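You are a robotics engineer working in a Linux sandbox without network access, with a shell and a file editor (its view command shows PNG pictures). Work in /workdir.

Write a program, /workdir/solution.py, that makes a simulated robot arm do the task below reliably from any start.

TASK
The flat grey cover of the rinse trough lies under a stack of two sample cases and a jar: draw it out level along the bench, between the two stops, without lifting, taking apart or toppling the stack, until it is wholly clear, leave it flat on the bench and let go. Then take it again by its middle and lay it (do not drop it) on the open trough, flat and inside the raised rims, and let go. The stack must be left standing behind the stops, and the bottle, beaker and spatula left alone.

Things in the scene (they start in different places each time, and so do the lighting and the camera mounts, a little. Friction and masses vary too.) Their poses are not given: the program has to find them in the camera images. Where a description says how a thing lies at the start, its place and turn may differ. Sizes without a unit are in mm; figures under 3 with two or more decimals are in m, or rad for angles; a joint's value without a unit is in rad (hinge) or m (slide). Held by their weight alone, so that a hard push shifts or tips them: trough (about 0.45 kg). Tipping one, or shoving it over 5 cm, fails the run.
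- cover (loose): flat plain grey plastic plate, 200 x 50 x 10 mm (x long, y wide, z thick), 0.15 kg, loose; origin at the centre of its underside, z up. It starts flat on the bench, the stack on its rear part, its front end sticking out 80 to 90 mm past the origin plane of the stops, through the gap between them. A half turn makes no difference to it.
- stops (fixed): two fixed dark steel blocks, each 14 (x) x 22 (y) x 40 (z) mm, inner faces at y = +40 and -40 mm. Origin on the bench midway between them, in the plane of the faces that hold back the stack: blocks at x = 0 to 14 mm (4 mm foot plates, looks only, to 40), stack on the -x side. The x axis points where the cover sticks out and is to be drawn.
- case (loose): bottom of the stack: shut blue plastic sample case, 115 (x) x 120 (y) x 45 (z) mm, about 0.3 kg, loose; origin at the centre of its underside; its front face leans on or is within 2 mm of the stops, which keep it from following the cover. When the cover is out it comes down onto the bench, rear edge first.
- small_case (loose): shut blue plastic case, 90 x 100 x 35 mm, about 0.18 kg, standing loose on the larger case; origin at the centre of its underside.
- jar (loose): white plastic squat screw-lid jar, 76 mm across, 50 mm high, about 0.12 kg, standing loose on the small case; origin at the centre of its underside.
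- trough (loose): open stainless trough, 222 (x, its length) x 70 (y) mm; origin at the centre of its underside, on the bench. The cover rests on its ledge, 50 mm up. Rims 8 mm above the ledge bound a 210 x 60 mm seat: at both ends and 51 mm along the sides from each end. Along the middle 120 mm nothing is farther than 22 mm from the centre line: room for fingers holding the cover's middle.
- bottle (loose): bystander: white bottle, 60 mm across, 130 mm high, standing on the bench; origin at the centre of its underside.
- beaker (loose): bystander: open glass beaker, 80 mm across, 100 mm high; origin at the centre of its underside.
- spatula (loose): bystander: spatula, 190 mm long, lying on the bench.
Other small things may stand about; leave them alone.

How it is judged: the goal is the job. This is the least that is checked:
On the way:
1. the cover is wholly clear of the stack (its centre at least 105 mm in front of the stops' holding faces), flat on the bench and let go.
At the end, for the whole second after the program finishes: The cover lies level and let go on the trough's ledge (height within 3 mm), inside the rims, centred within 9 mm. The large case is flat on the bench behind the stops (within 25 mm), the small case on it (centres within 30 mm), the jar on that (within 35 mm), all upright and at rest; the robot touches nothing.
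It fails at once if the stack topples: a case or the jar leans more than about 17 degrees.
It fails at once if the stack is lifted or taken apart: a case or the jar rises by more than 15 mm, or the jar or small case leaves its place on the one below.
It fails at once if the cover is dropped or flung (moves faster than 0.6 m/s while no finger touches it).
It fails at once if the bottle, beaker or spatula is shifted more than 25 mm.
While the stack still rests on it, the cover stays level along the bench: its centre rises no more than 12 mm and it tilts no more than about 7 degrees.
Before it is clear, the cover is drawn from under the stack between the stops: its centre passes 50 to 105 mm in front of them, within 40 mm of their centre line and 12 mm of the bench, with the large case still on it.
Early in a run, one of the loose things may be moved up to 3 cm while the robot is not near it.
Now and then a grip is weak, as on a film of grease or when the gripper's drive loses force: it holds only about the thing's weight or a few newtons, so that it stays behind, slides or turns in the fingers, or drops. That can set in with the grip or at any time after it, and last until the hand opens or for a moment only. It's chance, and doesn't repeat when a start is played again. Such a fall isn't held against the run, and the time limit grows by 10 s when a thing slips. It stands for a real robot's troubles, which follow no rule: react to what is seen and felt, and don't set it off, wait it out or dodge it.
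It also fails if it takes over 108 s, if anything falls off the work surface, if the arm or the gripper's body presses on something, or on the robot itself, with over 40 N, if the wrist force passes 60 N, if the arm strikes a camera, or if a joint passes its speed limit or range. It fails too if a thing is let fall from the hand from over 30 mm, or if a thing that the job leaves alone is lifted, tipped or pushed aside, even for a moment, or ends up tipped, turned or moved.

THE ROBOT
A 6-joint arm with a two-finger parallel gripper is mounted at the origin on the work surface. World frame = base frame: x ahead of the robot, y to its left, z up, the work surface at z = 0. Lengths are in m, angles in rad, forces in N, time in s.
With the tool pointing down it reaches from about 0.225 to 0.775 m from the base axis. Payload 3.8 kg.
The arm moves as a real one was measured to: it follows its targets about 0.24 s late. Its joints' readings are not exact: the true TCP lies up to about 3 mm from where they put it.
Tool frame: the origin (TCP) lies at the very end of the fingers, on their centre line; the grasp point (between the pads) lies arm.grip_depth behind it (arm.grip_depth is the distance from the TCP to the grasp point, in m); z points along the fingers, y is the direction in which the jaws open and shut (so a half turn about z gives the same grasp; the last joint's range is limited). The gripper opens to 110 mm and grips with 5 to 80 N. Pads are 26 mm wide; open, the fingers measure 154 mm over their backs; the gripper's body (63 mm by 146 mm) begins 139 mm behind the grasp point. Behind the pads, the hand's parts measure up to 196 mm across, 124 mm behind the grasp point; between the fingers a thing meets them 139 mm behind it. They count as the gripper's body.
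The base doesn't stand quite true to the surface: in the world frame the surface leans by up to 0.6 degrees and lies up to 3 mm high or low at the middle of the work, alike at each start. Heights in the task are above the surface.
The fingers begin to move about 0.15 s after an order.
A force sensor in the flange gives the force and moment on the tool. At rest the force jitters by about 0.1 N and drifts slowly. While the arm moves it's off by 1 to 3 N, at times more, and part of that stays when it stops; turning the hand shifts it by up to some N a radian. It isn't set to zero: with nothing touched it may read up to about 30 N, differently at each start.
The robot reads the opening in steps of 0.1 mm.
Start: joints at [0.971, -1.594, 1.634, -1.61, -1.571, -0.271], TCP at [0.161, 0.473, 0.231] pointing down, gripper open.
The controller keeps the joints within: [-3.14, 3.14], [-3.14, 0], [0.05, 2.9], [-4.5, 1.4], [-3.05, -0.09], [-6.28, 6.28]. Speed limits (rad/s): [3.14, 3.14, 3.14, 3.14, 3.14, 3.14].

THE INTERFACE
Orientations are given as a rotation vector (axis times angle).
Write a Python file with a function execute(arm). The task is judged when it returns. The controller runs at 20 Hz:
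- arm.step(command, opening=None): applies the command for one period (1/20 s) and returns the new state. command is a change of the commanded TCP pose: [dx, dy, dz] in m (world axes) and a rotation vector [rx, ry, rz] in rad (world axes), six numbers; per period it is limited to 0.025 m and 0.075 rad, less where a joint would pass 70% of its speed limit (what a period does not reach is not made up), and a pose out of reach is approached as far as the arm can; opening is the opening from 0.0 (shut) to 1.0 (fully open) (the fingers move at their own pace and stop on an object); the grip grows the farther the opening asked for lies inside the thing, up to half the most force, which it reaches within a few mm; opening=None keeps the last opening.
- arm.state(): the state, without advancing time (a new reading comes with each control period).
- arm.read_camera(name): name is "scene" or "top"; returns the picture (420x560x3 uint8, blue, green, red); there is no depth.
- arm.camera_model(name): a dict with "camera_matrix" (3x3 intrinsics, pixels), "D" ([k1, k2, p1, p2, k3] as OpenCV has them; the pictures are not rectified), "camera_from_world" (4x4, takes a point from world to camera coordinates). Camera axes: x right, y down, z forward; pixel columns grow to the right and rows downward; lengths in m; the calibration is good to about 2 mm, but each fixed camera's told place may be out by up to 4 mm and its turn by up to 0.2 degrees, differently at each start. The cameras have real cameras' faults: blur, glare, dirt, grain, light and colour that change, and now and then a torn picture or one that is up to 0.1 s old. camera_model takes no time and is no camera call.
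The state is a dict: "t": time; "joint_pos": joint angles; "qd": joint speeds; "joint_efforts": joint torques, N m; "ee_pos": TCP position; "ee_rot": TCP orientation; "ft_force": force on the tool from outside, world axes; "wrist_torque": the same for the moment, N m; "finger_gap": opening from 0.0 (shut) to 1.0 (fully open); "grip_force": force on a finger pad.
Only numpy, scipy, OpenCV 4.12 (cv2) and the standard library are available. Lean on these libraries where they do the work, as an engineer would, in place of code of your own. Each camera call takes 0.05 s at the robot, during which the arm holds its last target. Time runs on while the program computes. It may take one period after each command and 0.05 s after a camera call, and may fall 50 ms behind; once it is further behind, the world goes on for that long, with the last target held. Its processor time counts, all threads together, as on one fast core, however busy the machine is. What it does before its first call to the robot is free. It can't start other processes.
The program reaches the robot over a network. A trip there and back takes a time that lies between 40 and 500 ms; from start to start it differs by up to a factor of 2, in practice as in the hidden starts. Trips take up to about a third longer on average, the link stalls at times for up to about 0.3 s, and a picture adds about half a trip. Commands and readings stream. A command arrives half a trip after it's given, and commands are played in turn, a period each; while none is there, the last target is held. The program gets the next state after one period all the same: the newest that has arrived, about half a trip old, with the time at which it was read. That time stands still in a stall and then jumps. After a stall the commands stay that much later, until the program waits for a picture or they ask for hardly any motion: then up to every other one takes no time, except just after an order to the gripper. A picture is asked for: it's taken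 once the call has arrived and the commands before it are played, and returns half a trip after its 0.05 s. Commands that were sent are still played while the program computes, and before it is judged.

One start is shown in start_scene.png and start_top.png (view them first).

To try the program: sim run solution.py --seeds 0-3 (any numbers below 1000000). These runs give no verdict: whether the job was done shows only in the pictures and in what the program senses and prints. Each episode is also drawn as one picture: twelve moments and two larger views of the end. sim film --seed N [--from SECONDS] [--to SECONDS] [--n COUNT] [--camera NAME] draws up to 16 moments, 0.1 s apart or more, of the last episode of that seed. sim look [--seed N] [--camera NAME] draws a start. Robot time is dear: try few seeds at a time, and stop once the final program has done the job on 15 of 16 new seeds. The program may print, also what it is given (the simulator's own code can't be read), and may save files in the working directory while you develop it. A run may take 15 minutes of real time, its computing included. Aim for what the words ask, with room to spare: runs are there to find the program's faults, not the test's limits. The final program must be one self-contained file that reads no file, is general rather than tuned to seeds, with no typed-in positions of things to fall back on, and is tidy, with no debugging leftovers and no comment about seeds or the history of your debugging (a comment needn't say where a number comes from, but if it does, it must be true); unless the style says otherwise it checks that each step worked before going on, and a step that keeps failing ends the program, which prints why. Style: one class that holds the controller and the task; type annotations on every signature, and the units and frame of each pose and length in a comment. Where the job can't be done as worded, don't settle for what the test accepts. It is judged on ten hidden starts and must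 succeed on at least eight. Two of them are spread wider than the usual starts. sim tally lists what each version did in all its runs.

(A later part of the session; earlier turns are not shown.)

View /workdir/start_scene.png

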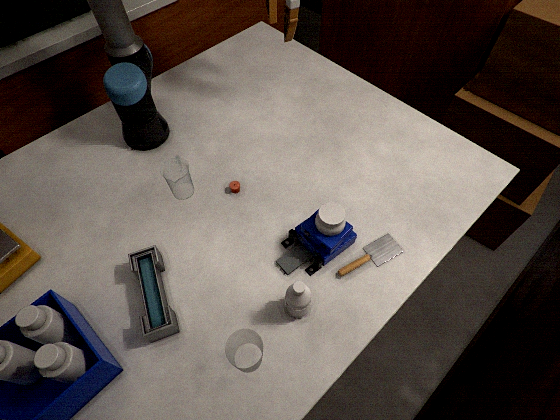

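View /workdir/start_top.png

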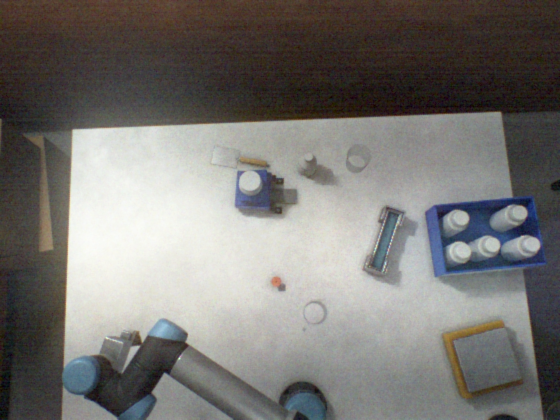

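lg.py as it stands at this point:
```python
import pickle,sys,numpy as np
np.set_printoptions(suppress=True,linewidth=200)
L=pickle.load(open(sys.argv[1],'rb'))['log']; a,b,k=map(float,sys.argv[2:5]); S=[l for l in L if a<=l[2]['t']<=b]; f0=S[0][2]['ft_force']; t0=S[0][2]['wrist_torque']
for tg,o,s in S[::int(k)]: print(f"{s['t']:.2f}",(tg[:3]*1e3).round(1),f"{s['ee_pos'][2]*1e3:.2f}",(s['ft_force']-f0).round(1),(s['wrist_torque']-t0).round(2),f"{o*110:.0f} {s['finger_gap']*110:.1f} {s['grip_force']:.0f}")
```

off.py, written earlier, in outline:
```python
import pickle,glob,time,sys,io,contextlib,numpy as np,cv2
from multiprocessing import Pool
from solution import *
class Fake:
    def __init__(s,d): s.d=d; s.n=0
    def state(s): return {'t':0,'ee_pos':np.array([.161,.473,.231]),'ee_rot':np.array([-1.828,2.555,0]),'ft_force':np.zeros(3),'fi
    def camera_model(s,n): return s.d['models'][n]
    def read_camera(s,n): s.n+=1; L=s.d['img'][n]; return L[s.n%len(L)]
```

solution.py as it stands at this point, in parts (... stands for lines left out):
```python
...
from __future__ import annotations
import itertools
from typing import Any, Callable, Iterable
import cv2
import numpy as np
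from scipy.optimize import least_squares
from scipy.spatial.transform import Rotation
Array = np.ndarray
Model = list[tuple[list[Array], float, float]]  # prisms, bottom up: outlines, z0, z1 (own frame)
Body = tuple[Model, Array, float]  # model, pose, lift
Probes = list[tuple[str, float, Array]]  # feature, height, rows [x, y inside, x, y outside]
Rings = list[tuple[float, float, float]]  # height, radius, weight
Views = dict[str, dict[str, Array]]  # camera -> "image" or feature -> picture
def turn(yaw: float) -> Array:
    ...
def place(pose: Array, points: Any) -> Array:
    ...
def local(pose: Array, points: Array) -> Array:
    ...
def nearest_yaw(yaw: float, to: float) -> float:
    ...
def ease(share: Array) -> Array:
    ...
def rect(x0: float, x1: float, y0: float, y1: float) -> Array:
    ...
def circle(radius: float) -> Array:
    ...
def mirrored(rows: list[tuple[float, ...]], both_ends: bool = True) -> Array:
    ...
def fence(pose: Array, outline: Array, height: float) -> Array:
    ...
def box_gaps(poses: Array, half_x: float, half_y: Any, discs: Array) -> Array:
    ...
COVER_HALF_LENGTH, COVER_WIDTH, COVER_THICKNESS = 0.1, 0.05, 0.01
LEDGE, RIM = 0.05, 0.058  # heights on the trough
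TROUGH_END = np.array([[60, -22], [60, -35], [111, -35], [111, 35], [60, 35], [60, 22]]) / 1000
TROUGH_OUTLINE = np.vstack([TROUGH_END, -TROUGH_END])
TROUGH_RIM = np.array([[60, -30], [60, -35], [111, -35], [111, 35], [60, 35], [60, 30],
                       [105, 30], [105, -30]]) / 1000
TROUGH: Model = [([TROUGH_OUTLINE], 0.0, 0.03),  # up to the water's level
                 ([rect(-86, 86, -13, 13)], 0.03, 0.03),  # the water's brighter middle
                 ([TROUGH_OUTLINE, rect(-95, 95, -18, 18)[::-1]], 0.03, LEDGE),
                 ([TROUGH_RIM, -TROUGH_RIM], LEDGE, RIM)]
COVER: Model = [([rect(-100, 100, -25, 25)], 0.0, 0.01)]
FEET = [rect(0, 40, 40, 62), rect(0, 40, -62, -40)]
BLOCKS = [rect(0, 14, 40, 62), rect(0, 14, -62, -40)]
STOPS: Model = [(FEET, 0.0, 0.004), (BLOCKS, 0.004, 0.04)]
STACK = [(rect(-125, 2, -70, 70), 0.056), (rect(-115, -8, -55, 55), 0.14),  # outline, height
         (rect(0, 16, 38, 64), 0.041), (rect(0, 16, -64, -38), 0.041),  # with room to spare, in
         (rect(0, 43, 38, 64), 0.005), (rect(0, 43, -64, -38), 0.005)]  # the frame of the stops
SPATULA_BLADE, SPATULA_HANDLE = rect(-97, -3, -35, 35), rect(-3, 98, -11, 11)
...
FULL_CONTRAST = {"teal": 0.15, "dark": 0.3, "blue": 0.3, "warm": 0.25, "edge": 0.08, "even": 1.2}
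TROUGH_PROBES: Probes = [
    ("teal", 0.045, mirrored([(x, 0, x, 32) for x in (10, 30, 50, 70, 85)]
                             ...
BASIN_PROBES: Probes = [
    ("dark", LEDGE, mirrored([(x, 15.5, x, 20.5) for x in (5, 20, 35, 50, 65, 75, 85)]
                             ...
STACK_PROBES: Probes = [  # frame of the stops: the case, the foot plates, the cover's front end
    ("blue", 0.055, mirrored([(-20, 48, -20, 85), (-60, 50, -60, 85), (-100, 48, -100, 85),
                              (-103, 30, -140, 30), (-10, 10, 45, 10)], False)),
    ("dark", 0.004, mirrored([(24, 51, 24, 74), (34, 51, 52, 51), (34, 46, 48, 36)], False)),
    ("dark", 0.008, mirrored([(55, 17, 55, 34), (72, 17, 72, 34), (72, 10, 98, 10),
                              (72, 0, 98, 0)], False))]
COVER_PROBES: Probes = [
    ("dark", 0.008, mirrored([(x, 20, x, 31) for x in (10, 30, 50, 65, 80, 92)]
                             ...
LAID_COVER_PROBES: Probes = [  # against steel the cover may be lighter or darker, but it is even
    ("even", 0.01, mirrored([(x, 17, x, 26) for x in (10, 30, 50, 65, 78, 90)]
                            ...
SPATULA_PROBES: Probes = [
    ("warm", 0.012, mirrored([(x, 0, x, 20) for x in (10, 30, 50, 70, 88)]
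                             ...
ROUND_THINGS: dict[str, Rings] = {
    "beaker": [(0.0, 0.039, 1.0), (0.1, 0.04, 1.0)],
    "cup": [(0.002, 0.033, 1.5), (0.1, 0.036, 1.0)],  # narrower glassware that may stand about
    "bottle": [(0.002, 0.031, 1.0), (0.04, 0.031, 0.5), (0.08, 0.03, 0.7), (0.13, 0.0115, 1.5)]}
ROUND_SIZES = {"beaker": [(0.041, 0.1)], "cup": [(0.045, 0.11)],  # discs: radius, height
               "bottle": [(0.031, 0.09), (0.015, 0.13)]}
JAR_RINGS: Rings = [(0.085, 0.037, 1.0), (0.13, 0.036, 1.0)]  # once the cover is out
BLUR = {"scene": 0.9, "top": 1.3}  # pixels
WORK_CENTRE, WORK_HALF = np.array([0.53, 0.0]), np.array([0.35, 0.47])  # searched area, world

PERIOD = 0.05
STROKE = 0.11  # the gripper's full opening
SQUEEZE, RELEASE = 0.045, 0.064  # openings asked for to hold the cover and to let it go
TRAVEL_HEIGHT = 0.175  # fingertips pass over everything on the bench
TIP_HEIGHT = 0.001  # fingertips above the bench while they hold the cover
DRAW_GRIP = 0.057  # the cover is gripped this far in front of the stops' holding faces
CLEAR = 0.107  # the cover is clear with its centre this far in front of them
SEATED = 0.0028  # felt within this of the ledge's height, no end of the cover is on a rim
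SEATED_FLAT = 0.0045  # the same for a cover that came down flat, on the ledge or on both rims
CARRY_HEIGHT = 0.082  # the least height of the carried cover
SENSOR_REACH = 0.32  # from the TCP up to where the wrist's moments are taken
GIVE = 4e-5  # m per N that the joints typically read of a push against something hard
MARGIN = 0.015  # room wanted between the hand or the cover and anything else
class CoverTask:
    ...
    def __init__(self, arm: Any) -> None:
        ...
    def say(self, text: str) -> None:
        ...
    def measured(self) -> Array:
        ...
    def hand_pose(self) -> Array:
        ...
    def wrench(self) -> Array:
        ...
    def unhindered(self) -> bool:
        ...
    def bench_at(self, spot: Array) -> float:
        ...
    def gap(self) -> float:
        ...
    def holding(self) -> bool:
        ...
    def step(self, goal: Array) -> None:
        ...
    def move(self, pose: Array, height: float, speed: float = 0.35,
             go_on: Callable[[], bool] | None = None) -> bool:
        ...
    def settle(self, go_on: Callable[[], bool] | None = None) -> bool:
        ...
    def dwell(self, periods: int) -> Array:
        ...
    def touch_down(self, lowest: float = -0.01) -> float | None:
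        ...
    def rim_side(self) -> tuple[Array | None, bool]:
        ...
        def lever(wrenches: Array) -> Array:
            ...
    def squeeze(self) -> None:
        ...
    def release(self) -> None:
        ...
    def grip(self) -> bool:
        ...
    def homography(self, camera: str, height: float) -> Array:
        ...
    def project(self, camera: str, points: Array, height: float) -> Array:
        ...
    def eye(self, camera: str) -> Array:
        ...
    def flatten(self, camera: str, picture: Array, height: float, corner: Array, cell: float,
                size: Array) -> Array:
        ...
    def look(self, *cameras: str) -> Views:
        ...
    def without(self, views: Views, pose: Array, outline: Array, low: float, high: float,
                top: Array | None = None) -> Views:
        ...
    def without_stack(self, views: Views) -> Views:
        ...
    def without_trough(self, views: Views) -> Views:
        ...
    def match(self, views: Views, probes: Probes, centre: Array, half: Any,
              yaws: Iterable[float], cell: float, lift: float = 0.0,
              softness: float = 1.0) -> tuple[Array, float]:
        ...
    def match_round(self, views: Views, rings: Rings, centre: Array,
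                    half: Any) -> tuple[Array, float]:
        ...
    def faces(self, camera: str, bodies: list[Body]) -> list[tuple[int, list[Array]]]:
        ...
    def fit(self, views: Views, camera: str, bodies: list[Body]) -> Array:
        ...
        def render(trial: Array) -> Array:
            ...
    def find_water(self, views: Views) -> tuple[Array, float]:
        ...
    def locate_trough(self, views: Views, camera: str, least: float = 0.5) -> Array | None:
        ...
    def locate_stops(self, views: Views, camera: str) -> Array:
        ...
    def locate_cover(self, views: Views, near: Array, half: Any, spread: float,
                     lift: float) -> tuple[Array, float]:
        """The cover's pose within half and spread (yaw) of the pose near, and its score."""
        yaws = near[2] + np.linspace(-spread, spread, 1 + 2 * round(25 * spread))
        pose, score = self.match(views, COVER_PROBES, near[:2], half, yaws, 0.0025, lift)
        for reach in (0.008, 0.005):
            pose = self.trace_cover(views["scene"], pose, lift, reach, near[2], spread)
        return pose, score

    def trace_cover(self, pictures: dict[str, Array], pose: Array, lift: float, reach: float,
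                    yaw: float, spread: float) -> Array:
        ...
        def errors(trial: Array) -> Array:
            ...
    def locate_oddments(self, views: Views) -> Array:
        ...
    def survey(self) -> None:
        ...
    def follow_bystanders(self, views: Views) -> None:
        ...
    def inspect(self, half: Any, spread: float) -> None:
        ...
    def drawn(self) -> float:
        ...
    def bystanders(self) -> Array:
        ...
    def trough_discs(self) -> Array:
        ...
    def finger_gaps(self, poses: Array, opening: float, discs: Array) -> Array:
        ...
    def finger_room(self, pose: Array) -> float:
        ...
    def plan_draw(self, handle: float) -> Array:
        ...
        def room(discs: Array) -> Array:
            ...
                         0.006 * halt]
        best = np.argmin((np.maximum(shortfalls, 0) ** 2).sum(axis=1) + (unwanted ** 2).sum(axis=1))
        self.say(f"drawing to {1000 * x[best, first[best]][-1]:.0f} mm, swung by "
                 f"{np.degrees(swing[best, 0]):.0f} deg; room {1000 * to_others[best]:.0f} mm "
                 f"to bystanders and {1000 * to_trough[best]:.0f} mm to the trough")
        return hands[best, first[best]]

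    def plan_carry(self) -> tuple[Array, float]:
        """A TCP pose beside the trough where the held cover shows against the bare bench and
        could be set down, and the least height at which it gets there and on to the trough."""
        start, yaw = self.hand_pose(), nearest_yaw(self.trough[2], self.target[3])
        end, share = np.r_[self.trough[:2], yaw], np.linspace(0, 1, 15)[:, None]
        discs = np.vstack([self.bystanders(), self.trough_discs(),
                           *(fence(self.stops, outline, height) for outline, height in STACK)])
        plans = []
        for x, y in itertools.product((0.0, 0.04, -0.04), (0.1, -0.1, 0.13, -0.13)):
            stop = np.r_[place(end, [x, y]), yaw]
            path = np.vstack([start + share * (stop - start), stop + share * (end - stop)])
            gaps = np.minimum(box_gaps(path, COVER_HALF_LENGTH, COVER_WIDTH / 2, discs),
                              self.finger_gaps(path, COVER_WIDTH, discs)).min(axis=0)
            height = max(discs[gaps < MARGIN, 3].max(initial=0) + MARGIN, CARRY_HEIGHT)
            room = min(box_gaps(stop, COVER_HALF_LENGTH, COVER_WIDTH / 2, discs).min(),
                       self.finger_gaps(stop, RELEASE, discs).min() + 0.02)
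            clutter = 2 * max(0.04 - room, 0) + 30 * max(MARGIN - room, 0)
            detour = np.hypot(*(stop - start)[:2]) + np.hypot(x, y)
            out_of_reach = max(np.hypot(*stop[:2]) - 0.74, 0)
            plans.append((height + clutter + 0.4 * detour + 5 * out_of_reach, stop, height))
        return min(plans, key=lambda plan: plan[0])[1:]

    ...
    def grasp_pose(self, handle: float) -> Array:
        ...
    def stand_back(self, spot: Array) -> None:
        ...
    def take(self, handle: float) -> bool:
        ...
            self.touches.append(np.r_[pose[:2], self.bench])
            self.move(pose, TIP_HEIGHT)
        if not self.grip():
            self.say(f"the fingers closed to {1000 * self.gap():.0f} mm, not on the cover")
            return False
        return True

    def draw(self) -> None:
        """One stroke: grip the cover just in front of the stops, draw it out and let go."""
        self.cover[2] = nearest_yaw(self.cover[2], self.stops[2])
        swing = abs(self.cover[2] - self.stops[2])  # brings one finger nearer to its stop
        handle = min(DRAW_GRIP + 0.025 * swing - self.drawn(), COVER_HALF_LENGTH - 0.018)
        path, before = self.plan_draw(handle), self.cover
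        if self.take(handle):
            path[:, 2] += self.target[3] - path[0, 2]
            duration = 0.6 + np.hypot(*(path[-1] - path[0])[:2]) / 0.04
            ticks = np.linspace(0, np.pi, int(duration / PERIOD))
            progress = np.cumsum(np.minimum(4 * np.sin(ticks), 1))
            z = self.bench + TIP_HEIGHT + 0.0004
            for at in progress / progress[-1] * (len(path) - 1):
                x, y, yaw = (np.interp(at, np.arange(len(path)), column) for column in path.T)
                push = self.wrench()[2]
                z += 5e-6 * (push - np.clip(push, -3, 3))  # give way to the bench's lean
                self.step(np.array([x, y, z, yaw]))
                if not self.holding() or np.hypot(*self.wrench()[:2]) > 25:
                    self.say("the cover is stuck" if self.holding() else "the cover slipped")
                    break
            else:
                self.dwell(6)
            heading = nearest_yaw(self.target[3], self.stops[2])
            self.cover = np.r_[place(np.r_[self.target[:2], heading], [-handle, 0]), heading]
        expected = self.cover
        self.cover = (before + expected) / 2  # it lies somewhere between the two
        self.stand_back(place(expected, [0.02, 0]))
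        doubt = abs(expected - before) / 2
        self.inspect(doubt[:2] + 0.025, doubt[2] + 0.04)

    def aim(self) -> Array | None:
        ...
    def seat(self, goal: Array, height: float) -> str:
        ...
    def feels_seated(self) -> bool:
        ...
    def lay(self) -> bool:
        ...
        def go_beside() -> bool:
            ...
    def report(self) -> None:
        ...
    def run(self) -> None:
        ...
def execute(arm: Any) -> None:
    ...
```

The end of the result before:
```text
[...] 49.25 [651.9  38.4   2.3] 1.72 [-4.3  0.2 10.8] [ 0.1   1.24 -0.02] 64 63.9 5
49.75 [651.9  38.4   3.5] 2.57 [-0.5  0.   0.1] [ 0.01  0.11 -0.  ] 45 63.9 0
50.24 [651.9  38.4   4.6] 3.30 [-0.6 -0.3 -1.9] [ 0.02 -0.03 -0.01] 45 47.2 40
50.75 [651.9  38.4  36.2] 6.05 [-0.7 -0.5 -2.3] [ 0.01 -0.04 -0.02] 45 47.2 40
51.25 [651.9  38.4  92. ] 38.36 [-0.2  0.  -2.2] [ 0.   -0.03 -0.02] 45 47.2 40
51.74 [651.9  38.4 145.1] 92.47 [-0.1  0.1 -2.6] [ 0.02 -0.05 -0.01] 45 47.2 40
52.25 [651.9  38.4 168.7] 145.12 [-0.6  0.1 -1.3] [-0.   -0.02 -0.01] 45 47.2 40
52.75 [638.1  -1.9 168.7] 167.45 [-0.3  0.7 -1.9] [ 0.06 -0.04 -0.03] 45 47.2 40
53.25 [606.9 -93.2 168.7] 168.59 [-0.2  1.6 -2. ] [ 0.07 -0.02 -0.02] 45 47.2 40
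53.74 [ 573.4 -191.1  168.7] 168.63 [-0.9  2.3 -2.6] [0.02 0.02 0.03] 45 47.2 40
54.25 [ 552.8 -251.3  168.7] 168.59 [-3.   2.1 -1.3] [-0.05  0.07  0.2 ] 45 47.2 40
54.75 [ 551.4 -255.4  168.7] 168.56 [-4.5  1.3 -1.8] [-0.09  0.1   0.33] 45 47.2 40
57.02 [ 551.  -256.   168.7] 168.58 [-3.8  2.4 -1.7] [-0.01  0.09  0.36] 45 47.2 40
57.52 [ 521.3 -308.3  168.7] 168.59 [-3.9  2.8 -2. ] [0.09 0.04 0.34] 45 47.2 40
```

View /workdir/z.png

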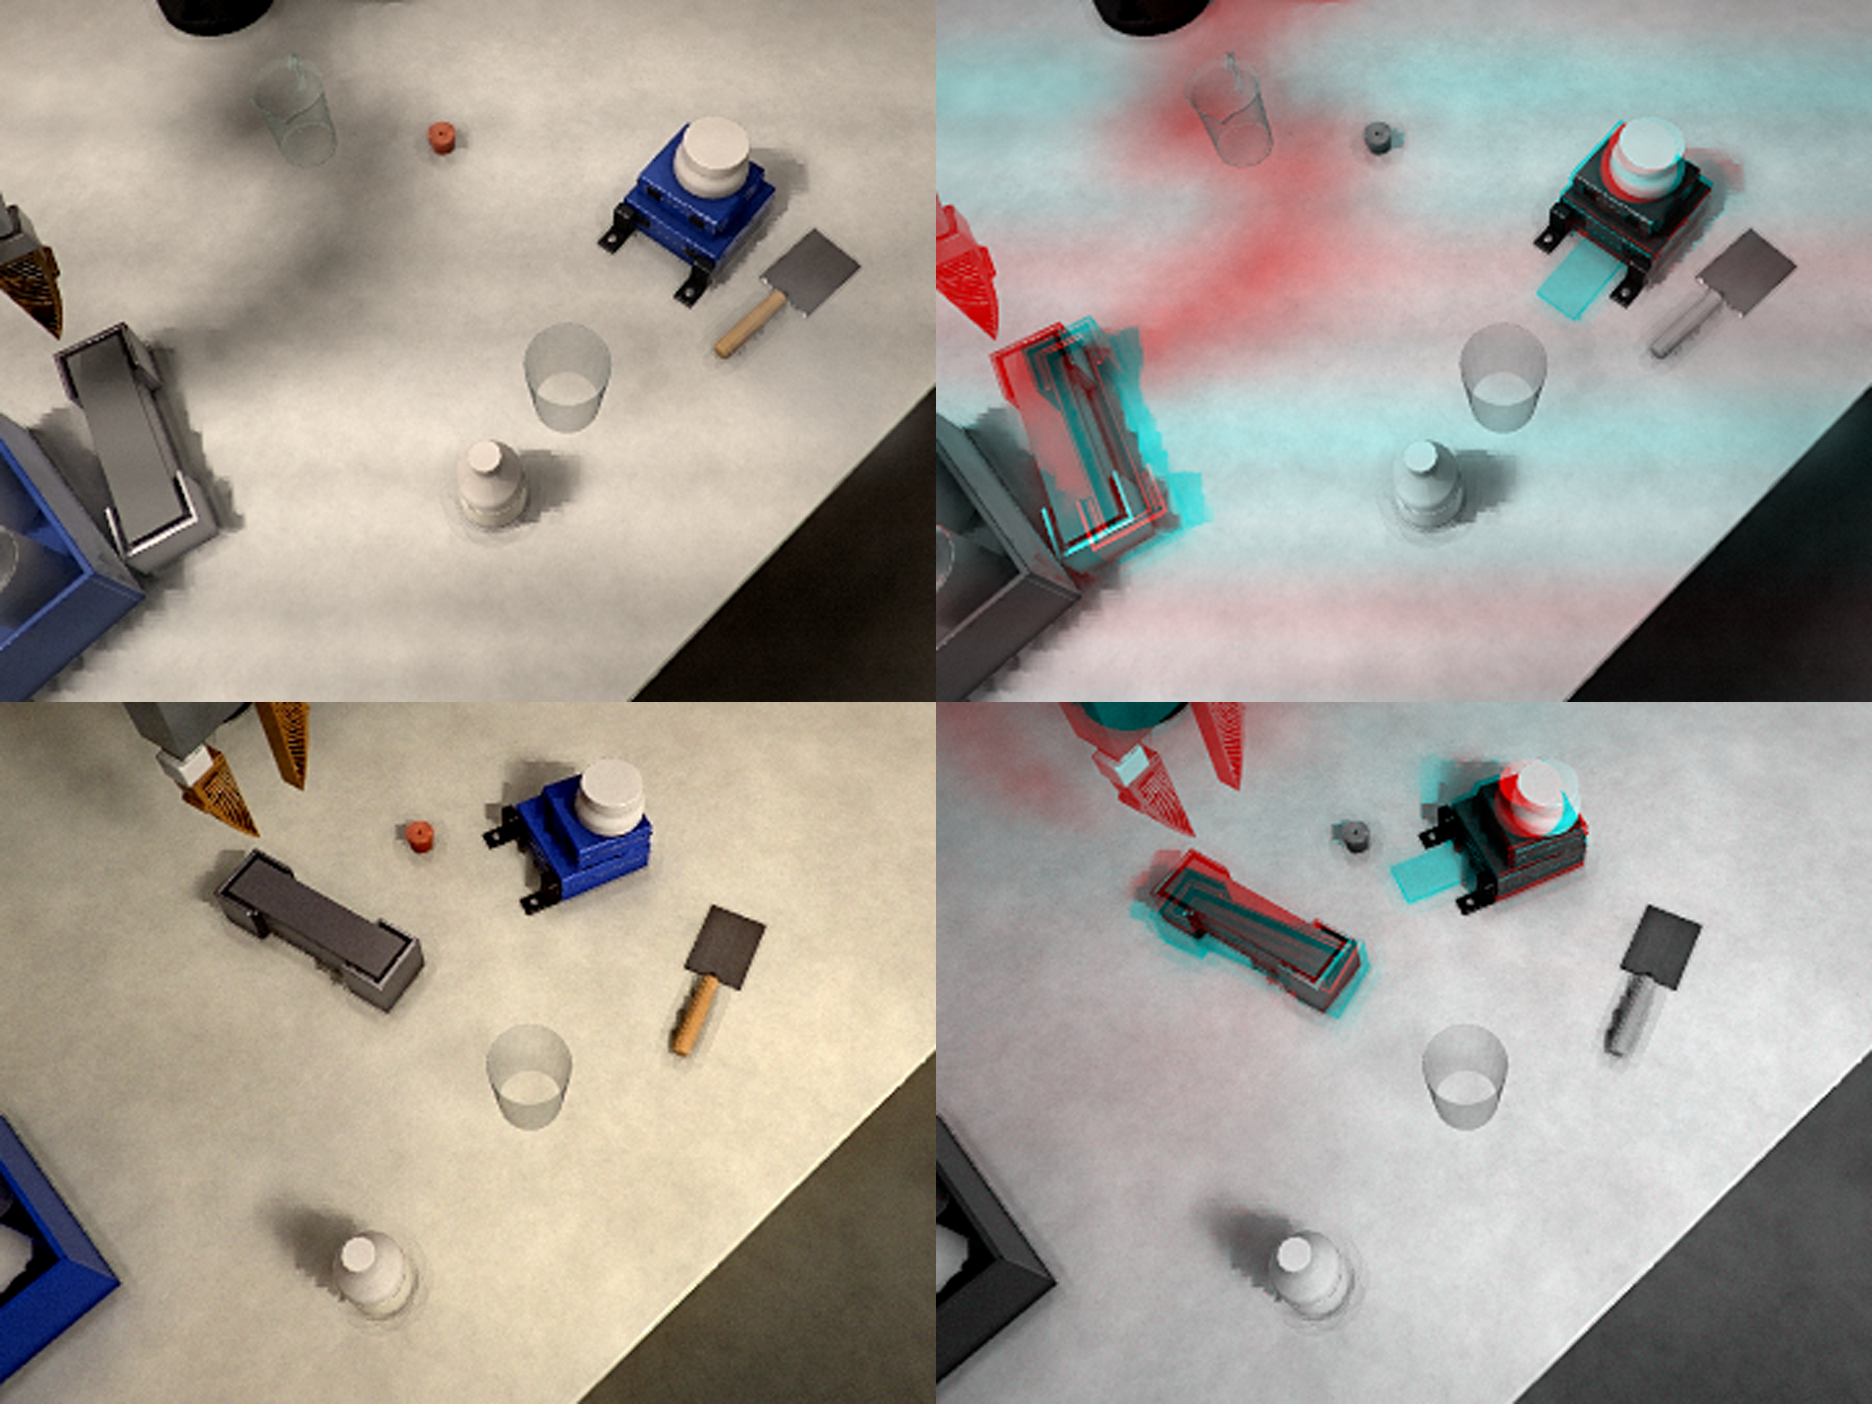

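```bash
cd /workdir && python3 - <<'E'
import pickle,cv2,numpy as np
P=[p for p in pickle.load(open('logs/1799225128.45.pkl','rb'))['pics'] if p['n']=='scene']
R=[]
for i in range(0,len(P),3):
    im=np.median([p['im'] for p in P[i:i+3]],0)[110:260,130:350]
    im=cv2.resize(np.clip(im*170/np.median(im),0,255).astype(np.uint8),None,fx=2.8,fy=2.8,interpolation=cv2.INTER_CUBIC)
    cv2.putText(im,f"{P[i]['st']['t']:.1f}",(5,20),0,.7,(0,0,255)); R.append(im)
print(len(R))
cv2.imwrite('z.png',np.vstack([np.hstack(R[:3]),np.hstack(R[3:6])]))
E
python3 lg.py logs/1799225128.45.pkl 13 32 6
```

View /workdir/z.png

```text
7
13.03 [478.   95.3  -1.5] 0.24 [0. 0. 0.] [0. 0. 0.] 76 75.5 4
13.32 [478.   95.3   1.7] -0.28 [-4.3  0.5 10. ] [ 0.03  1.28 -0.01] 45 75.5 9
13.62 [478.   95.3   1.7] 0.83 [ 1.9  0.2 -6.7] [ 0.   -0.55  0.01] 45 75.5 1
13.91 [478.   95.3   1.7] 1.53 [ 3.  -0.1 -9.9] [ 0.06 -0.82  0.04] 45 47.2 40
14.22 [477.6  94.    2.1] 1.57 [  2.8   0.5 -10.1] [ 0.09 -0.86 -0.01] 45 47.2 40
14.53 [475.2  84.4   2.1] 1.80 [  3.3   1.3 -10.8] [ 0.36 -0.89  0.  ] 45 47.2 40
14.82 [472.9  74.5   2.1] 1.96 [ 2.3  2.8 -7.6] [ 0.82 -0.64  0.08] 45 46.6 23
15.12 [470.9  64.6   2.1] 2.08 [ 3.   4.1 -8.9] [ 1.17 -0.98  0.06] 45 45.7 31
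15.43 [469.   54.5   2.1] 2.10 [ 3.   3.7 -8.5] [ 1.24 -0.96  0.06] 45 45.7 31
15.72 [467.2  44.5   2.1] 2.13 [ 3.7  4.1 -7.4] [ 1.32 -0.96  0.07] 45 45.7 31
16.01 [465.4  34.5   2.1] 2.16 [ 3.2  4.3 -7.1] [ 1.35 -0.95  0.08] 45 45.7 31
16.32 [463.7  25.5   2.1] 2.19 [ 3.5  4.4 -6.3] [ 1.4  -0.94  0.08] 45 45.7 31
16.62 [463.6  25.1   2.1] 2.22 [ 3.1  2.6 -5.7] [ 0.73 -0.8   0.06] 45 45.7 31
16.92 [463.6  25.1   2.1] 2.24 [ 2.7  2.7 -5.9] [ 0.78 -0.8   0.05] 64 45.7 31
17.22 [463.6  25.1   2.1] 2.12 [ 2.5  0.7 -7.9] [ 0.03 -0.72  0.03] 64 62.4 0
17.52 [463.6  25.1  36.5] 2.13 [ 2.5  1.  -7.7] [ 0.03 -0.72  0.02] 64 63.9 0
17.82 [463.6  25.1 107.4] 18.61 [ 2.2 -0.1 -9.7] [-0.01 -0.71  0.01] 64 63.9 0
18.12 [463.6  25.1 166.1] 73.59 [ 3.4  0.4 -8.5] [ 0.01 -0.71  0.02] 64 63.9 0
18.43 [459.3  34.2 175.7] 141.03 [ 2.5 -0.4 -7.5] [ 0.01 -0.7   0.02] 64 63.9 0
18.73 [437.5  80.  175.7] 171.54 [ 2.8 -0.6 -8. ] [-0.12 -0.76  0.01] 64 63.9 0
19.02 [426.8 102.5 175.7] 175.39 [ 2.4 -0.7 -7.8] [-0.02 -0.72  0.01] 64 63.9 0
19.32 [426.8 102.5 175.7] 175.76 [ 2.4  0.3 -7.9] [ 0.11 -0.66  0.01] 64 63.9 0
19.62 [426.8 102.5 175.7] 175.73 [ 2.4 -0.6 -8.1] [ 0.   -0.69  0.01] 64 63.9 0
21.54 [443.9  99.7 175.7] 175.72 [ 2.7 -0.4 -8.2] [ 0.   -0.72  0.01] 80 63.9 0
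21.84 [482.6  93.4 175.7] 175.87 [ 0.8  0.4 -8.5] [ 0.03 -0.59  0.02] 80 79.1 0
22.14 [484.   93.2 159.1] 175.99 [ 2.7 -0.2 -8. ] [-0.01 -0.82  0.03] 80 80.0 0
22.44 [484.   93.2 109.6] 167.82 [ 2.6  0.  -6.3] [ 0.01 -0.74  0.03] 80 80.0 0
22.73 [484.   93.2  51.7] 132.05 [ 2.4 -1.  -7.6] [-0.   -0.72  0.  ] 80 80.0 0
23.03 [484.   93.2  10.6] 77.14 [ 2.3 -0.  -8.1] [ 0.   -0.72  0.02] 80 80.0 0
23.33 [484.   93.2   4.3] 27.89 [ 2.4  0.1 -8.6] [ 0.01 -0.72  0.01] 80 80.0 0
23.64 [484.   93.2   4.3] 6.88 [ 2.5  0.1 -7.5] [ 0.   -0.73  0.02] 80 80.0 0
23.94 [484.   93.2   4.3] 4.50 [ 3.1 -0.2 -7.5] [ 0.01 -0.73  0.01] 80 80.0 0
24.23 [484.   93.2   3.7] 4.31 [ 2.6 -0.2 -7.4] [ 0.01 -0.73  0.02] 80 80.0 0
24.52 [484.   93.2   2.3] 4.16 [ 2.6  0.1 -7.5] [ 0.01 -0.71  0.02] 80 80.0 0
24.84 [484.   93.2   1.3] 2.78 [ 2.2 -0.5 -8. ] [ 0.01 -0.73  0.03] 80 80.0 0
25.14 [484.   93.2   0.2] 1.80 [ 2.3 -0.3 -7.3] [ 0.01 -0.73  0.01] 80 80.0 0
25.43 [484.   93.2  -1. ] 0.71 [ 2.6 -0.4 -6.1] [-0.01 -0.71  0.02] 80 80.0 1
25.73 [484.   93.2  -1.9] -0.15 [ 1.2 -0.4 -2.3] [ 0.   -0.41  0.01] 80 80.0 3
26.04 [484.   93.2   0.9] -0.95 [-0.2 -0.1  2.6] [0.03 0.03 0.01] 80 80.0 5
26.21 [484.   93.2   1.7] -0.45 [ 0.6  0.1 -1.1] [ 0.01 -0.17  0.02] 45 80.0 3
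26.63 [484.   93.2   1.7] 1.44 [ 1.9 -0.  -9.3] [ 0.03 -0.57  0.08] 45 47.0 20
26.94 [484.   93.2   2.1] 1.58 [ 2.6  0.3 -9.6] [ 0.03 -0.69  0.05] 45 45.7 33
27.23 [481.9  85.6   2.1] 1.68 [ 2.7  0.5 -9.6] [ 0.11 -0.7   0.05] 45 45.7 33
27.53 [479.9  76.3   2.1] 1.98 [ 3.   1.3 -9.4] [ 0.41 -0.83  0.02] 45 45.7 33
27.84 [478.   67.    2.1] 2.01 [ 2.5  2.9 -9.4] [ 0.76 -0.74  0.02] 45 45.7 33
28.12 [476.2  57.7   2.1] 2.00 [ 2.8  1.3 -9.4] [ 0.54 -0.77  0.01] 45 45.7 33
28.44 [474.1  48.5   2.1] 2.00 [ 2.5  2.4 -9.4] [ 0.54 -0.77  0.03] 45 45.7 33
28.74 [472.   40.8   2.1] 1.99 [ 2.9  0.8 -9.6] [ 0.35 -0.69 -0.02] 45 45.7 33
29.04 [472.   40.8   2.1] 1.96 [ 1.7  0.2 -9.5] [ 0.1  -0.5  -0.03] 45 45.7 33
29.33 [472.   40.8   2.1] 1.96 [ 1.9  1.1 -9.8] [ 0.12 -0.52 -0.02] 64 45.7 33
29.63 [472.   40.8   2.1] 2.12 [ 2.7  0.3 -8.3] [ 0.01 -0.7   0.02] 64 63.4 0
29.94 [472.   40.8  36.5] 2.15 [ 2.8 -0.1 -8.5] [ 0.   -0.71  0.02] 64 63.9 0
30.23 [472.   40.8 107.4] 17.56 [ 2.5  0.5 -9.8] [ 0.01 -0.7   0.02] 64 63.9 0
30.54 [472.   40.8 166.1] 75.52 [ 3.5  0.1 -8.8] [-0.   -0.71  0.  ] 64 63.9 0
30.84 [461.1  42.2 175.7] 141.03 [ 3.   0.3 -7.9] [-0.   -0.72  0.01] 64 63.9 0
31.14 [417.7  47.7 175.7] 171.55 [ 3.4  0.1 -7.6] [-0.01 -0.84  0.02] 64 63.9 0
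31.44 [412.5  48.4 175.7] 175.72 [ 2.2 -0.4 -8.3] [ 0.01 -0.66  0.01] 64 63.9 0
31.74 [412.5  48.4 175.7] 175.88 [ 2.5 -0.2 -8. ] [ 0.01 -0.68  0.01] 64 63.9 0
```

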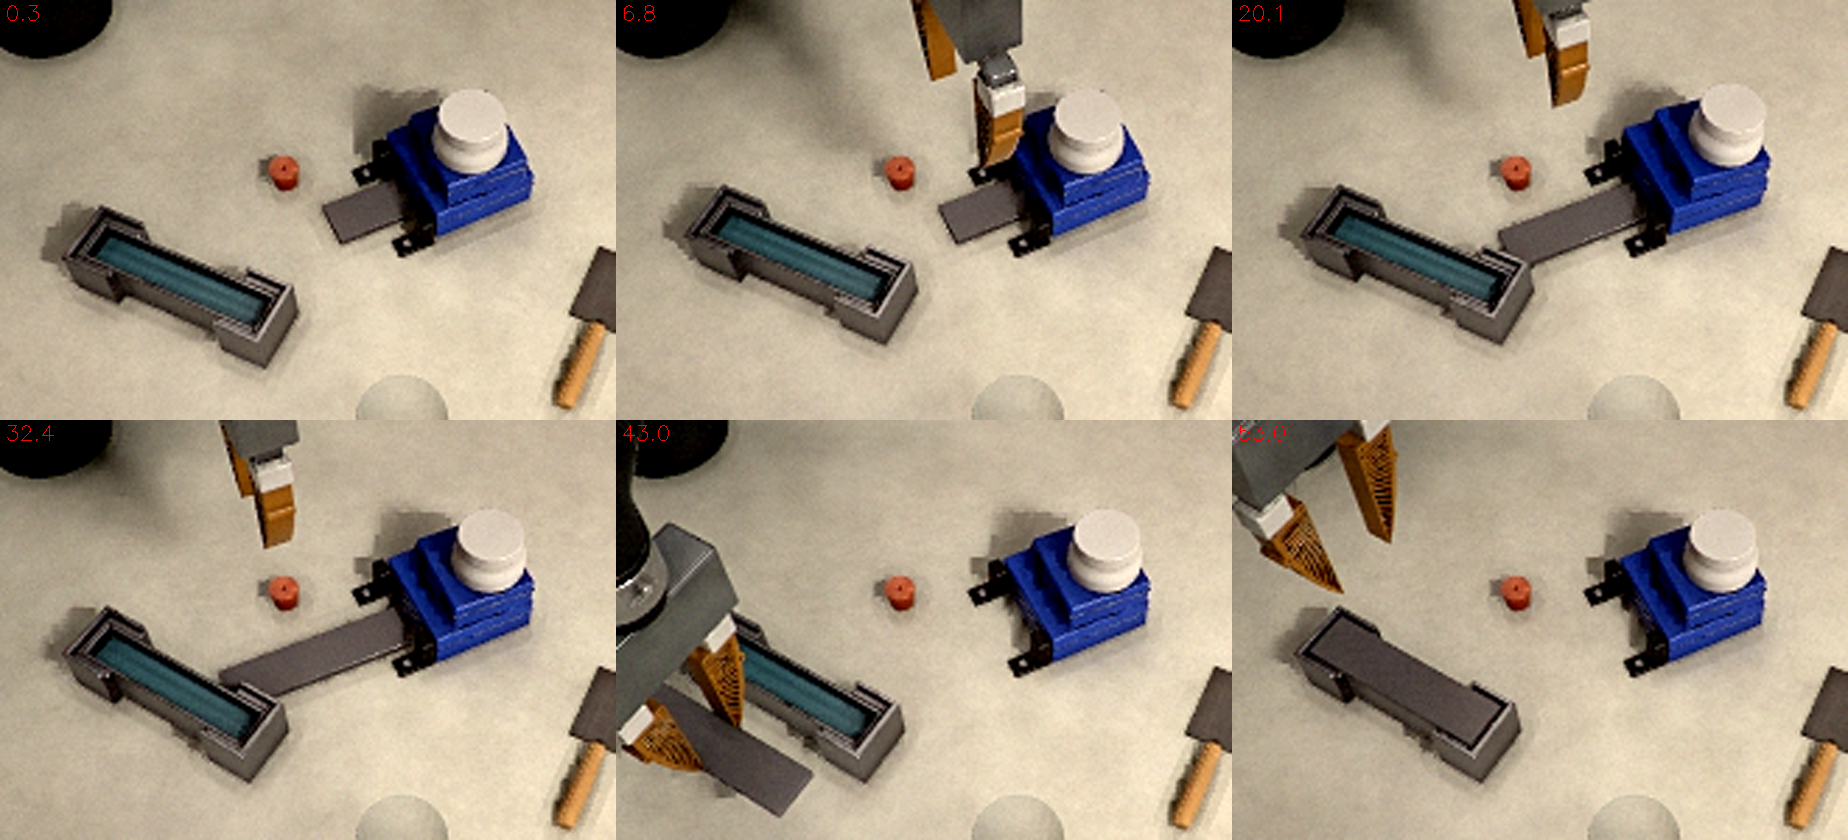

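```bash
cd /workdir && cat > sl.py <<'E'
from off import *
def one(f):
    d=pickle.load(open(f,'rb')); P=[p for p in d['pics'] if p['n']=='scene']
    if len(P)<12: return None
    T=CoverTask(Fake({'models':d['raw']})); T.cameras=P[-1]['cameras']; T.bench=P[-1]['bench']; st=P[-1]['stops']; out=[]
    G=np.array([[np.cos(st[2]),-np.sin(st[2]),st[0]],[np.sin(st[2]),np.cos(st[2]),st[1]],[0,0,1]])@np.array([[.001,0,-.15],[0,-.001,.08],[0,0,1]])
    for h in(.08,.13):
      for Q,l in((P[:3],.01),(P[-3:],0)):
        im=np.median([p['im'] for p in Q],0); im=np.clip(255*(im*.7/np.median(im))**.6,0,255).astype(np.uint8)
        m=T.cameras['scene']; im=cv2.undistort(im,m['camera_matrix'],m['D'])
        o=cv2.warpPerspective(im,T.homography('scene',h+l)@G,(170,160),flags=cv2.INTER_CUBIC|cv2.WARP_INVERSE_MAP)
        if h>.1: cv2.circle(o,(92,80),38,(0,0,255))
        else: cv2.rectangle(o,(47,30),(137,130),(0,0,255))
        out.append(o)
    o=np.vstack([np.hstack(out[::2]),np.hstack(out[1::2])]); cv2.putText(o,f[-10:-4],(2,12),0,.45,(0,0,0)); return o
fs=sys.argv[1:]
R=[r for r in map(one,fs) if r is not None][-15:]
R+=[0*R[0]]*(-len(R)%5)
cv2.imwrite('z.png',np.vstack([np.hstack(R[i:i+5]) for i in range(0,len(R),5)]))
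E
python3 sl.py $(ls logs/*.pkl | tail -18)
```

View /workdir/z.png

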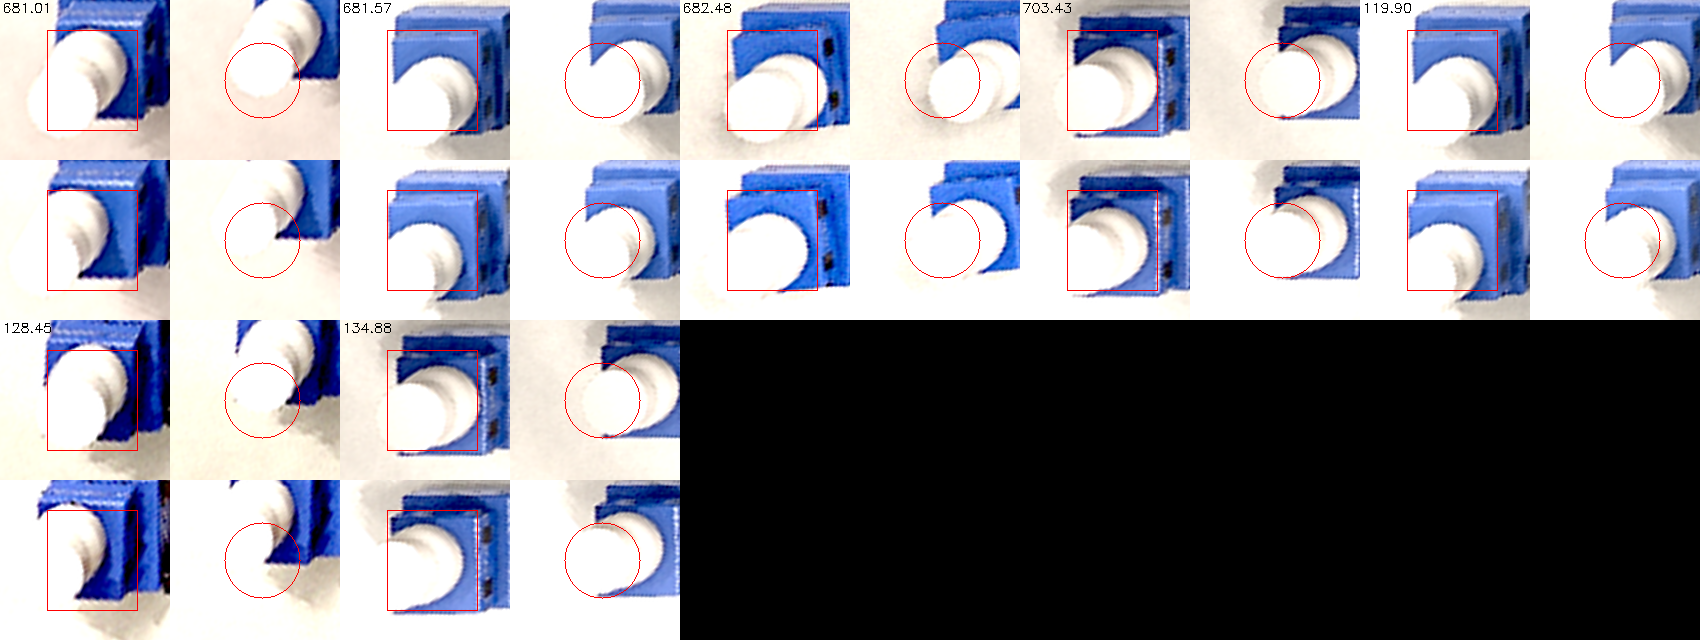

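```bash
cd /workdir && sim film --seed 139 --from 15.6 --to 17.1 --n 16; sim film --help | head -20
```

```text
picture: /workdir/pics/part_2_139.png
usage: sim film [-h] [--seed SEED] [--from START] [--to STOP] [--n N]
                [--camera CAMERA]

options:
  -h, --help       show this help message and exit
  --seed SEED
  --from START
  --to STOP
  --n N
  --camera CAMERA
```

View /workdir/pics/part_2_139.png

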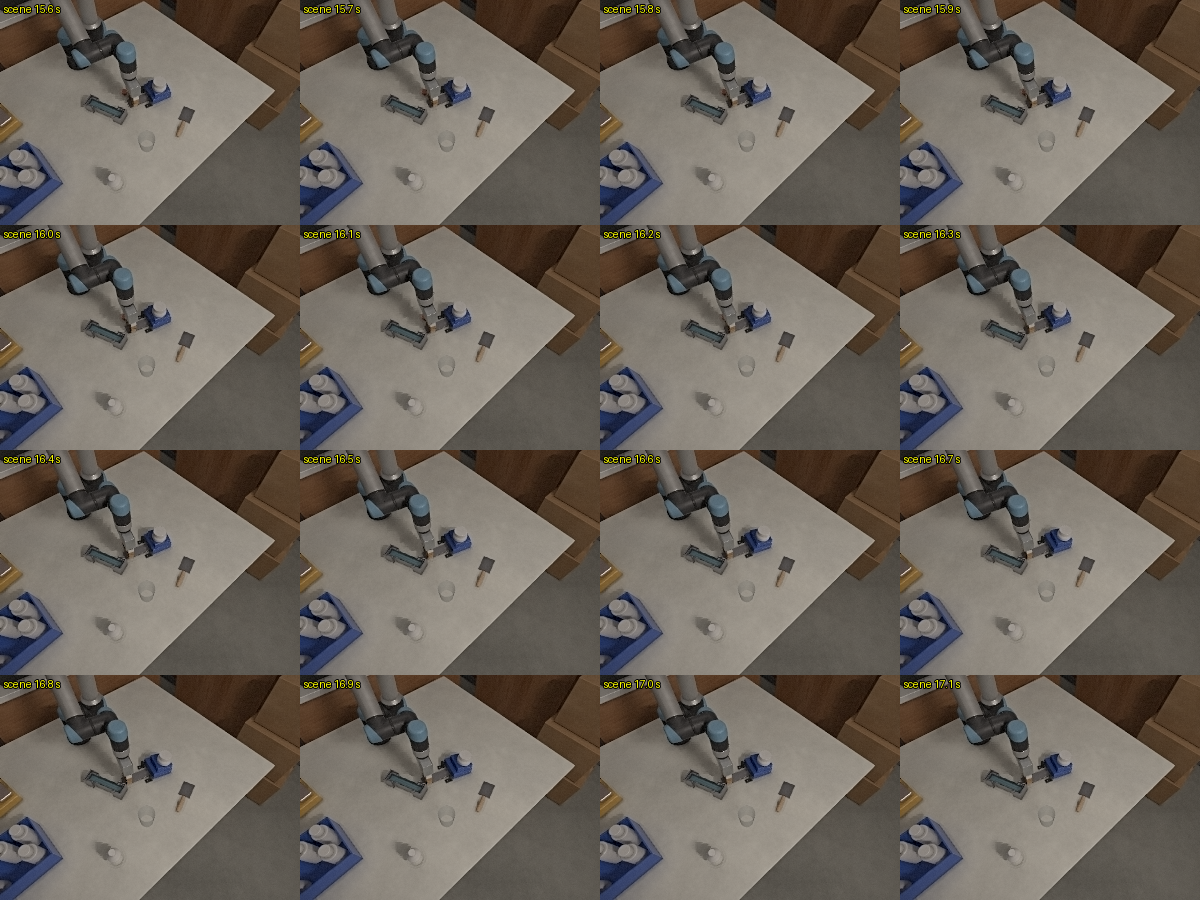

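```bash
cd /workdir && python3 - <<'E'
exec(open('ed.py').read())
rep('''CLEAR = 0.107 ''','''BALANCE = np.arange(0.038, 0.054, 0.003)  # about here, by the cover's centre, the stack tips
CLEAR = 0.107 ''')
between('''            duration = 0.6 + np.hypot(*(path[-1] - path[0])[:2]) / 0.04''','''                push = self.wrench()[2]
                z += 5e-6''','''            z = self.bench + TIP_HEIGHT + 0.0004
            for x, y, yaw in self.pace_draw(path, handle):
''')
rep('''    def plan_carry(self)''','''    def pace_draw(self, path: Array, handle: float) -> Array:
        """The TCP pose of each period along a path from plan_draw. Friction on the stops would
        hold the stack up past its balance and then let it slam down, so near the balance the
        cover is eased back now and then."""
        drawn = local(self.stops, path[:, :2])[:, 0] - handle * np.cos(path[:, 2] - self.stops[2])
        pauses = BALANCE[(BALANCE > drawn[0] + 0.003) & (BALANCE < drawn[-1])]
        marks = np.r_[drawn[0], np.c_[pauses, pauses - 0.003].ravel(), drawn[-1]]
        progress = np.concatenate([
            a + (b - a) * ease(np.linspace(0, 1, int((0.35 + abs(b - a) / 0.04) / PERIOD)))
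            for a, b in zip(marks, marks[1:])])
        return np.transpose([np.interp(progress, drawn, column) for column in path.T])

    def plan_carry(self)''')
save()
E
python3 - <<'E'
s=open('/workdir/solution.py').read()
print(s[s.index('    def draw(self)'):s.index('    def aim(')])
E
```

```text
    def draw(self) -> None:
        """One stroke: grip the cover just in front of the stops, draw it out and let go."""
        self.cover[2] = nearest_yaw(self.cover[2], self.stops[2])
        swing = abs(self.cover[2] - self.stops[2])  # brings one finger nearer to its stop
        handle = min(DRAW_GRIP + 0.025 * swing - self.drawn(), COVER_HALF_LENGTH - 0.018)
        path, before = self.plan_draw(handle), self.cover
        if self.take(handle):
            path[:, 2] += self.target[3] - path[0, 2]
            z = self.bench + TIP_HEIGHT + 0.0004
            for x, y, yaw in self.pace_draw(path, handle):
                push = self.wrench()[2]
                z += 5e-6 * (push - np.clip(push, -3, 3))  # give way to the bench's lean
                self.step(np.array([x, y, z, yaw]))
                if not self.holding() or np.hypot(*self.wrench()[:2]) > 25:
                    self.say("the cover is stuck" if self.holding() else "the cover slipped")
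                    break
            else:
                self.dwell(6)
            heading = nearest_yaw(self.target[3], self.stops[2])
            self.cover = np.r_[place(np.r_[self.target[:2], heading], [-handle, 0]), heading]
        expected = self.cover
        self.cover = (before + expected) / 2  # it lies somewhere between the two
        self.stand_back(place(expected, [0.02, 0]))
        doubt = abs(expected - before) / 2
        self.inspect(doubt[:2] + 0.025, doubt[2] + 0.04)
```

```bash
cd /workdir && python3 - <<'E'
exec(open('ed.py').read())
rep('''        drawn = local(self.stops, path[:, :2])[:, 0] - handle * np.cos(path[:, 2] - self.stops[2])
''','''        swing = nearest_yaw(path[:, 2] - self.stops[2], 0.0)
        drawn = local(self.stops, path[:, :2])[:, 0] - handle * np.cos(swing)
''')
save()
E
cat > short.py <<'E'

def HOOK(task):
    def lay(): task.look('scene'); raise RuntimeError('short')
    task.lay=lay
E
cat solution.py short.py tail.py > dev.py; sim run dev.py --seeds 139,148 2>&1 | tail -30
sed -i 's/(im\*.7\/np.median(im))\*\*.6/(im*.55\/np.median(im))**.75/; s/^cv2.imwrite.*/cv2.imwrite("z.png",cv2.resize(np.hstack(R[:len(fs)]),None,fx=1.4,fy=1.4,interpolation=cv2.INTER_CUBIC))/' sl.py
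python3 sl.py logs/*128.45.pkl logs/*682.48.pkl $(ls logs/*.pkl | tail -2)
```

View /workdir/z.png

```text
seed 139: ran (62.31 s, 2.97 s of it while the program computed)
  peaks (forces smoothed over 0.04 s; joint_speed as a share of its limit): {'wrist_N': 19.17, 'joint_speed': 0.26}
  printed:
      2.3 s  stops at [0.498 0.149 4.445], trough at [ 0.44  -0.102  0.41 ]
      7.7 s  drawing to 62 mm, swung by -2 deg; room 10 mm to bystanders and -16 mm to the trough
     25.7 s  the cover lies 85 mm in front of the stops
     25.7 s  drawing to 113 mm, swung by -2 deg; room 10 mm to bystanders and -16 mm to the trough
     37.2 s  the cover lies 98 mm in front of the stops
     37.2 s  drawing to 113 mm, swung by -2 deg; room 10 mm to bystanders and -4 mm to the trough
     48.1 s  the cover lies 100 mm in front of the stops
     48.1 s  drawing to 113 mm, swung by -2 deg; room 10 mm to bystanders and -2 mm to the trough
     59.3 s  the cover lies 112 mm in front of the stops
     60.8 s  giving up: short
    /workdir/logs/1799225273.16.pkl bench 0.0008572499004086036
seed 148: ran (31.13 s, 2.1 s of it while the program computed)
  peaks (forces smoothed over 0.04 s; joint_speed as a share of its limit): {'wrist_N': 13.74, 'joint_speed': 0.28}
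  printed:
      2.5 s  stops at [0.662 0.14  4.808], trough at [ 0.558 -0.351 -0.013]
      8.6 s  drawing to 120 mm, swung by -16 deg; room 12 mm to bystanders and 100 mm to the trough
     28.0 s  the cover lies 121 mm in front of the stops
     29.7 s  giving up: short
    /workdir/logs/1799225249.89.pkl bench 0.0022439925476241073
seed 139 drawn, picture: /workdir/pics/film_60_139.png
seed 148 drawn, picture: /workdir/pics/film_60_148.png
2 run
```

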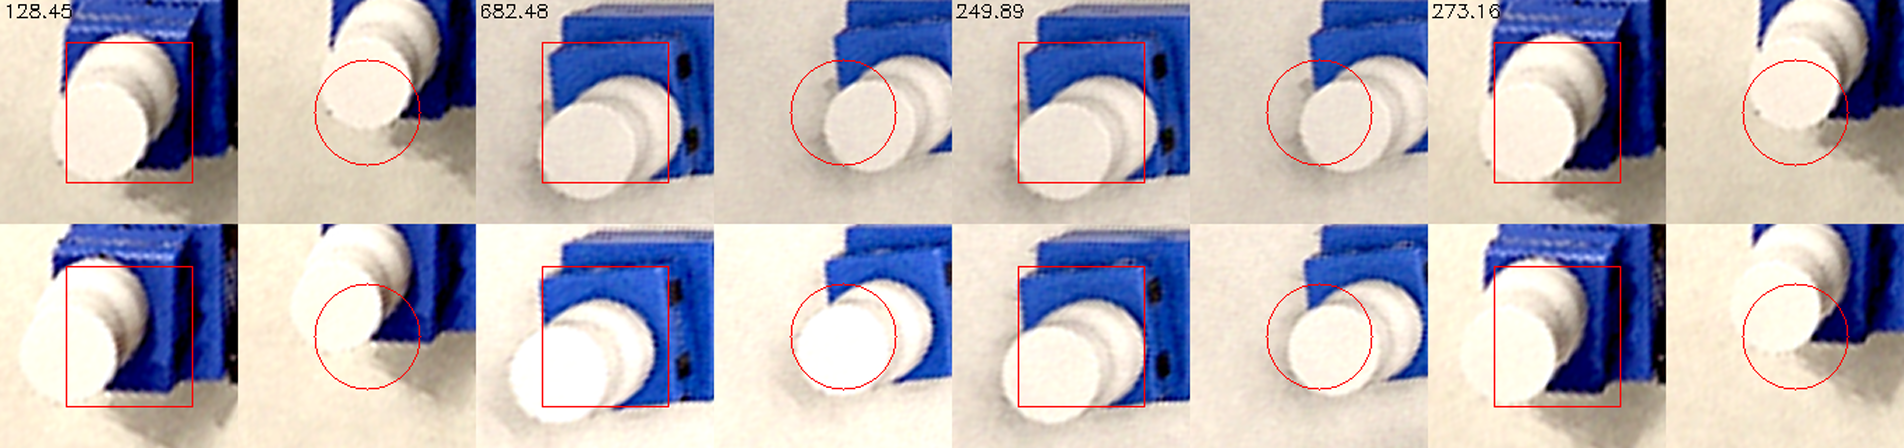

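```bash
cd /workdir && python3 - <<'E'
exec(open('ed.py').read())
rep('''        """The cover's pose within half and spread (yaw) of the pose near, and its score."""''',
'''        """The cover's pose within half and spread (yaw) of the pose near, and its score. Since
        its ends may be hidden, it is taken to be close to near unless another pose fits better."""''')
rep('''        pose, score = self.match(views, COVER_PROBES, near[:2], half, yaws, 0.0025, lift)
''','''        close, far = (self.match(views, COVER_PROBES, near[:2], reach, yaws, 0.0025, lift)
                      for reach in (0.0025, half))
        pose, score = far if far[1] > close[1] + 0.07 else close
''')
between('''        expected = self.cover
''','''    def aim(''','''        self.stand_back(place(self.cover, [0.02, 0]))
        doubt = abs(self.cover - before)  # it may have stayed behind
        self.inspect(doubt[:2] + 0.025, doubt[2] + 0.04)

''')
save()
E
cat rp4.py | head -40; ls logs | wc -l
```

```text
from rp import *
for f in sys.argv[1:]:
    print(f)
    for T,v in looks(f):
        p=T.locate_trough(v,'scene',.7); j=T.match_round(v,JAR_RINGS,place(T.stops,[-.058,0]),.05)
        print(' ',round(T.state['t'],1),None if p is None else (p*[1e3,1e3,57.3]).round(1),(local(T.stops,j[0])*1e3).round(),round(j[1],2))
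    L=pickle.load(open(f,'rb'))['log']
    for a,b in zip(L,L[1:]):
        if b[1]*.11<.046<a[1]*.11: print('  grip at',round(b[2]['t'],1),(b[0][:3]*1e3).round(2))
9
```

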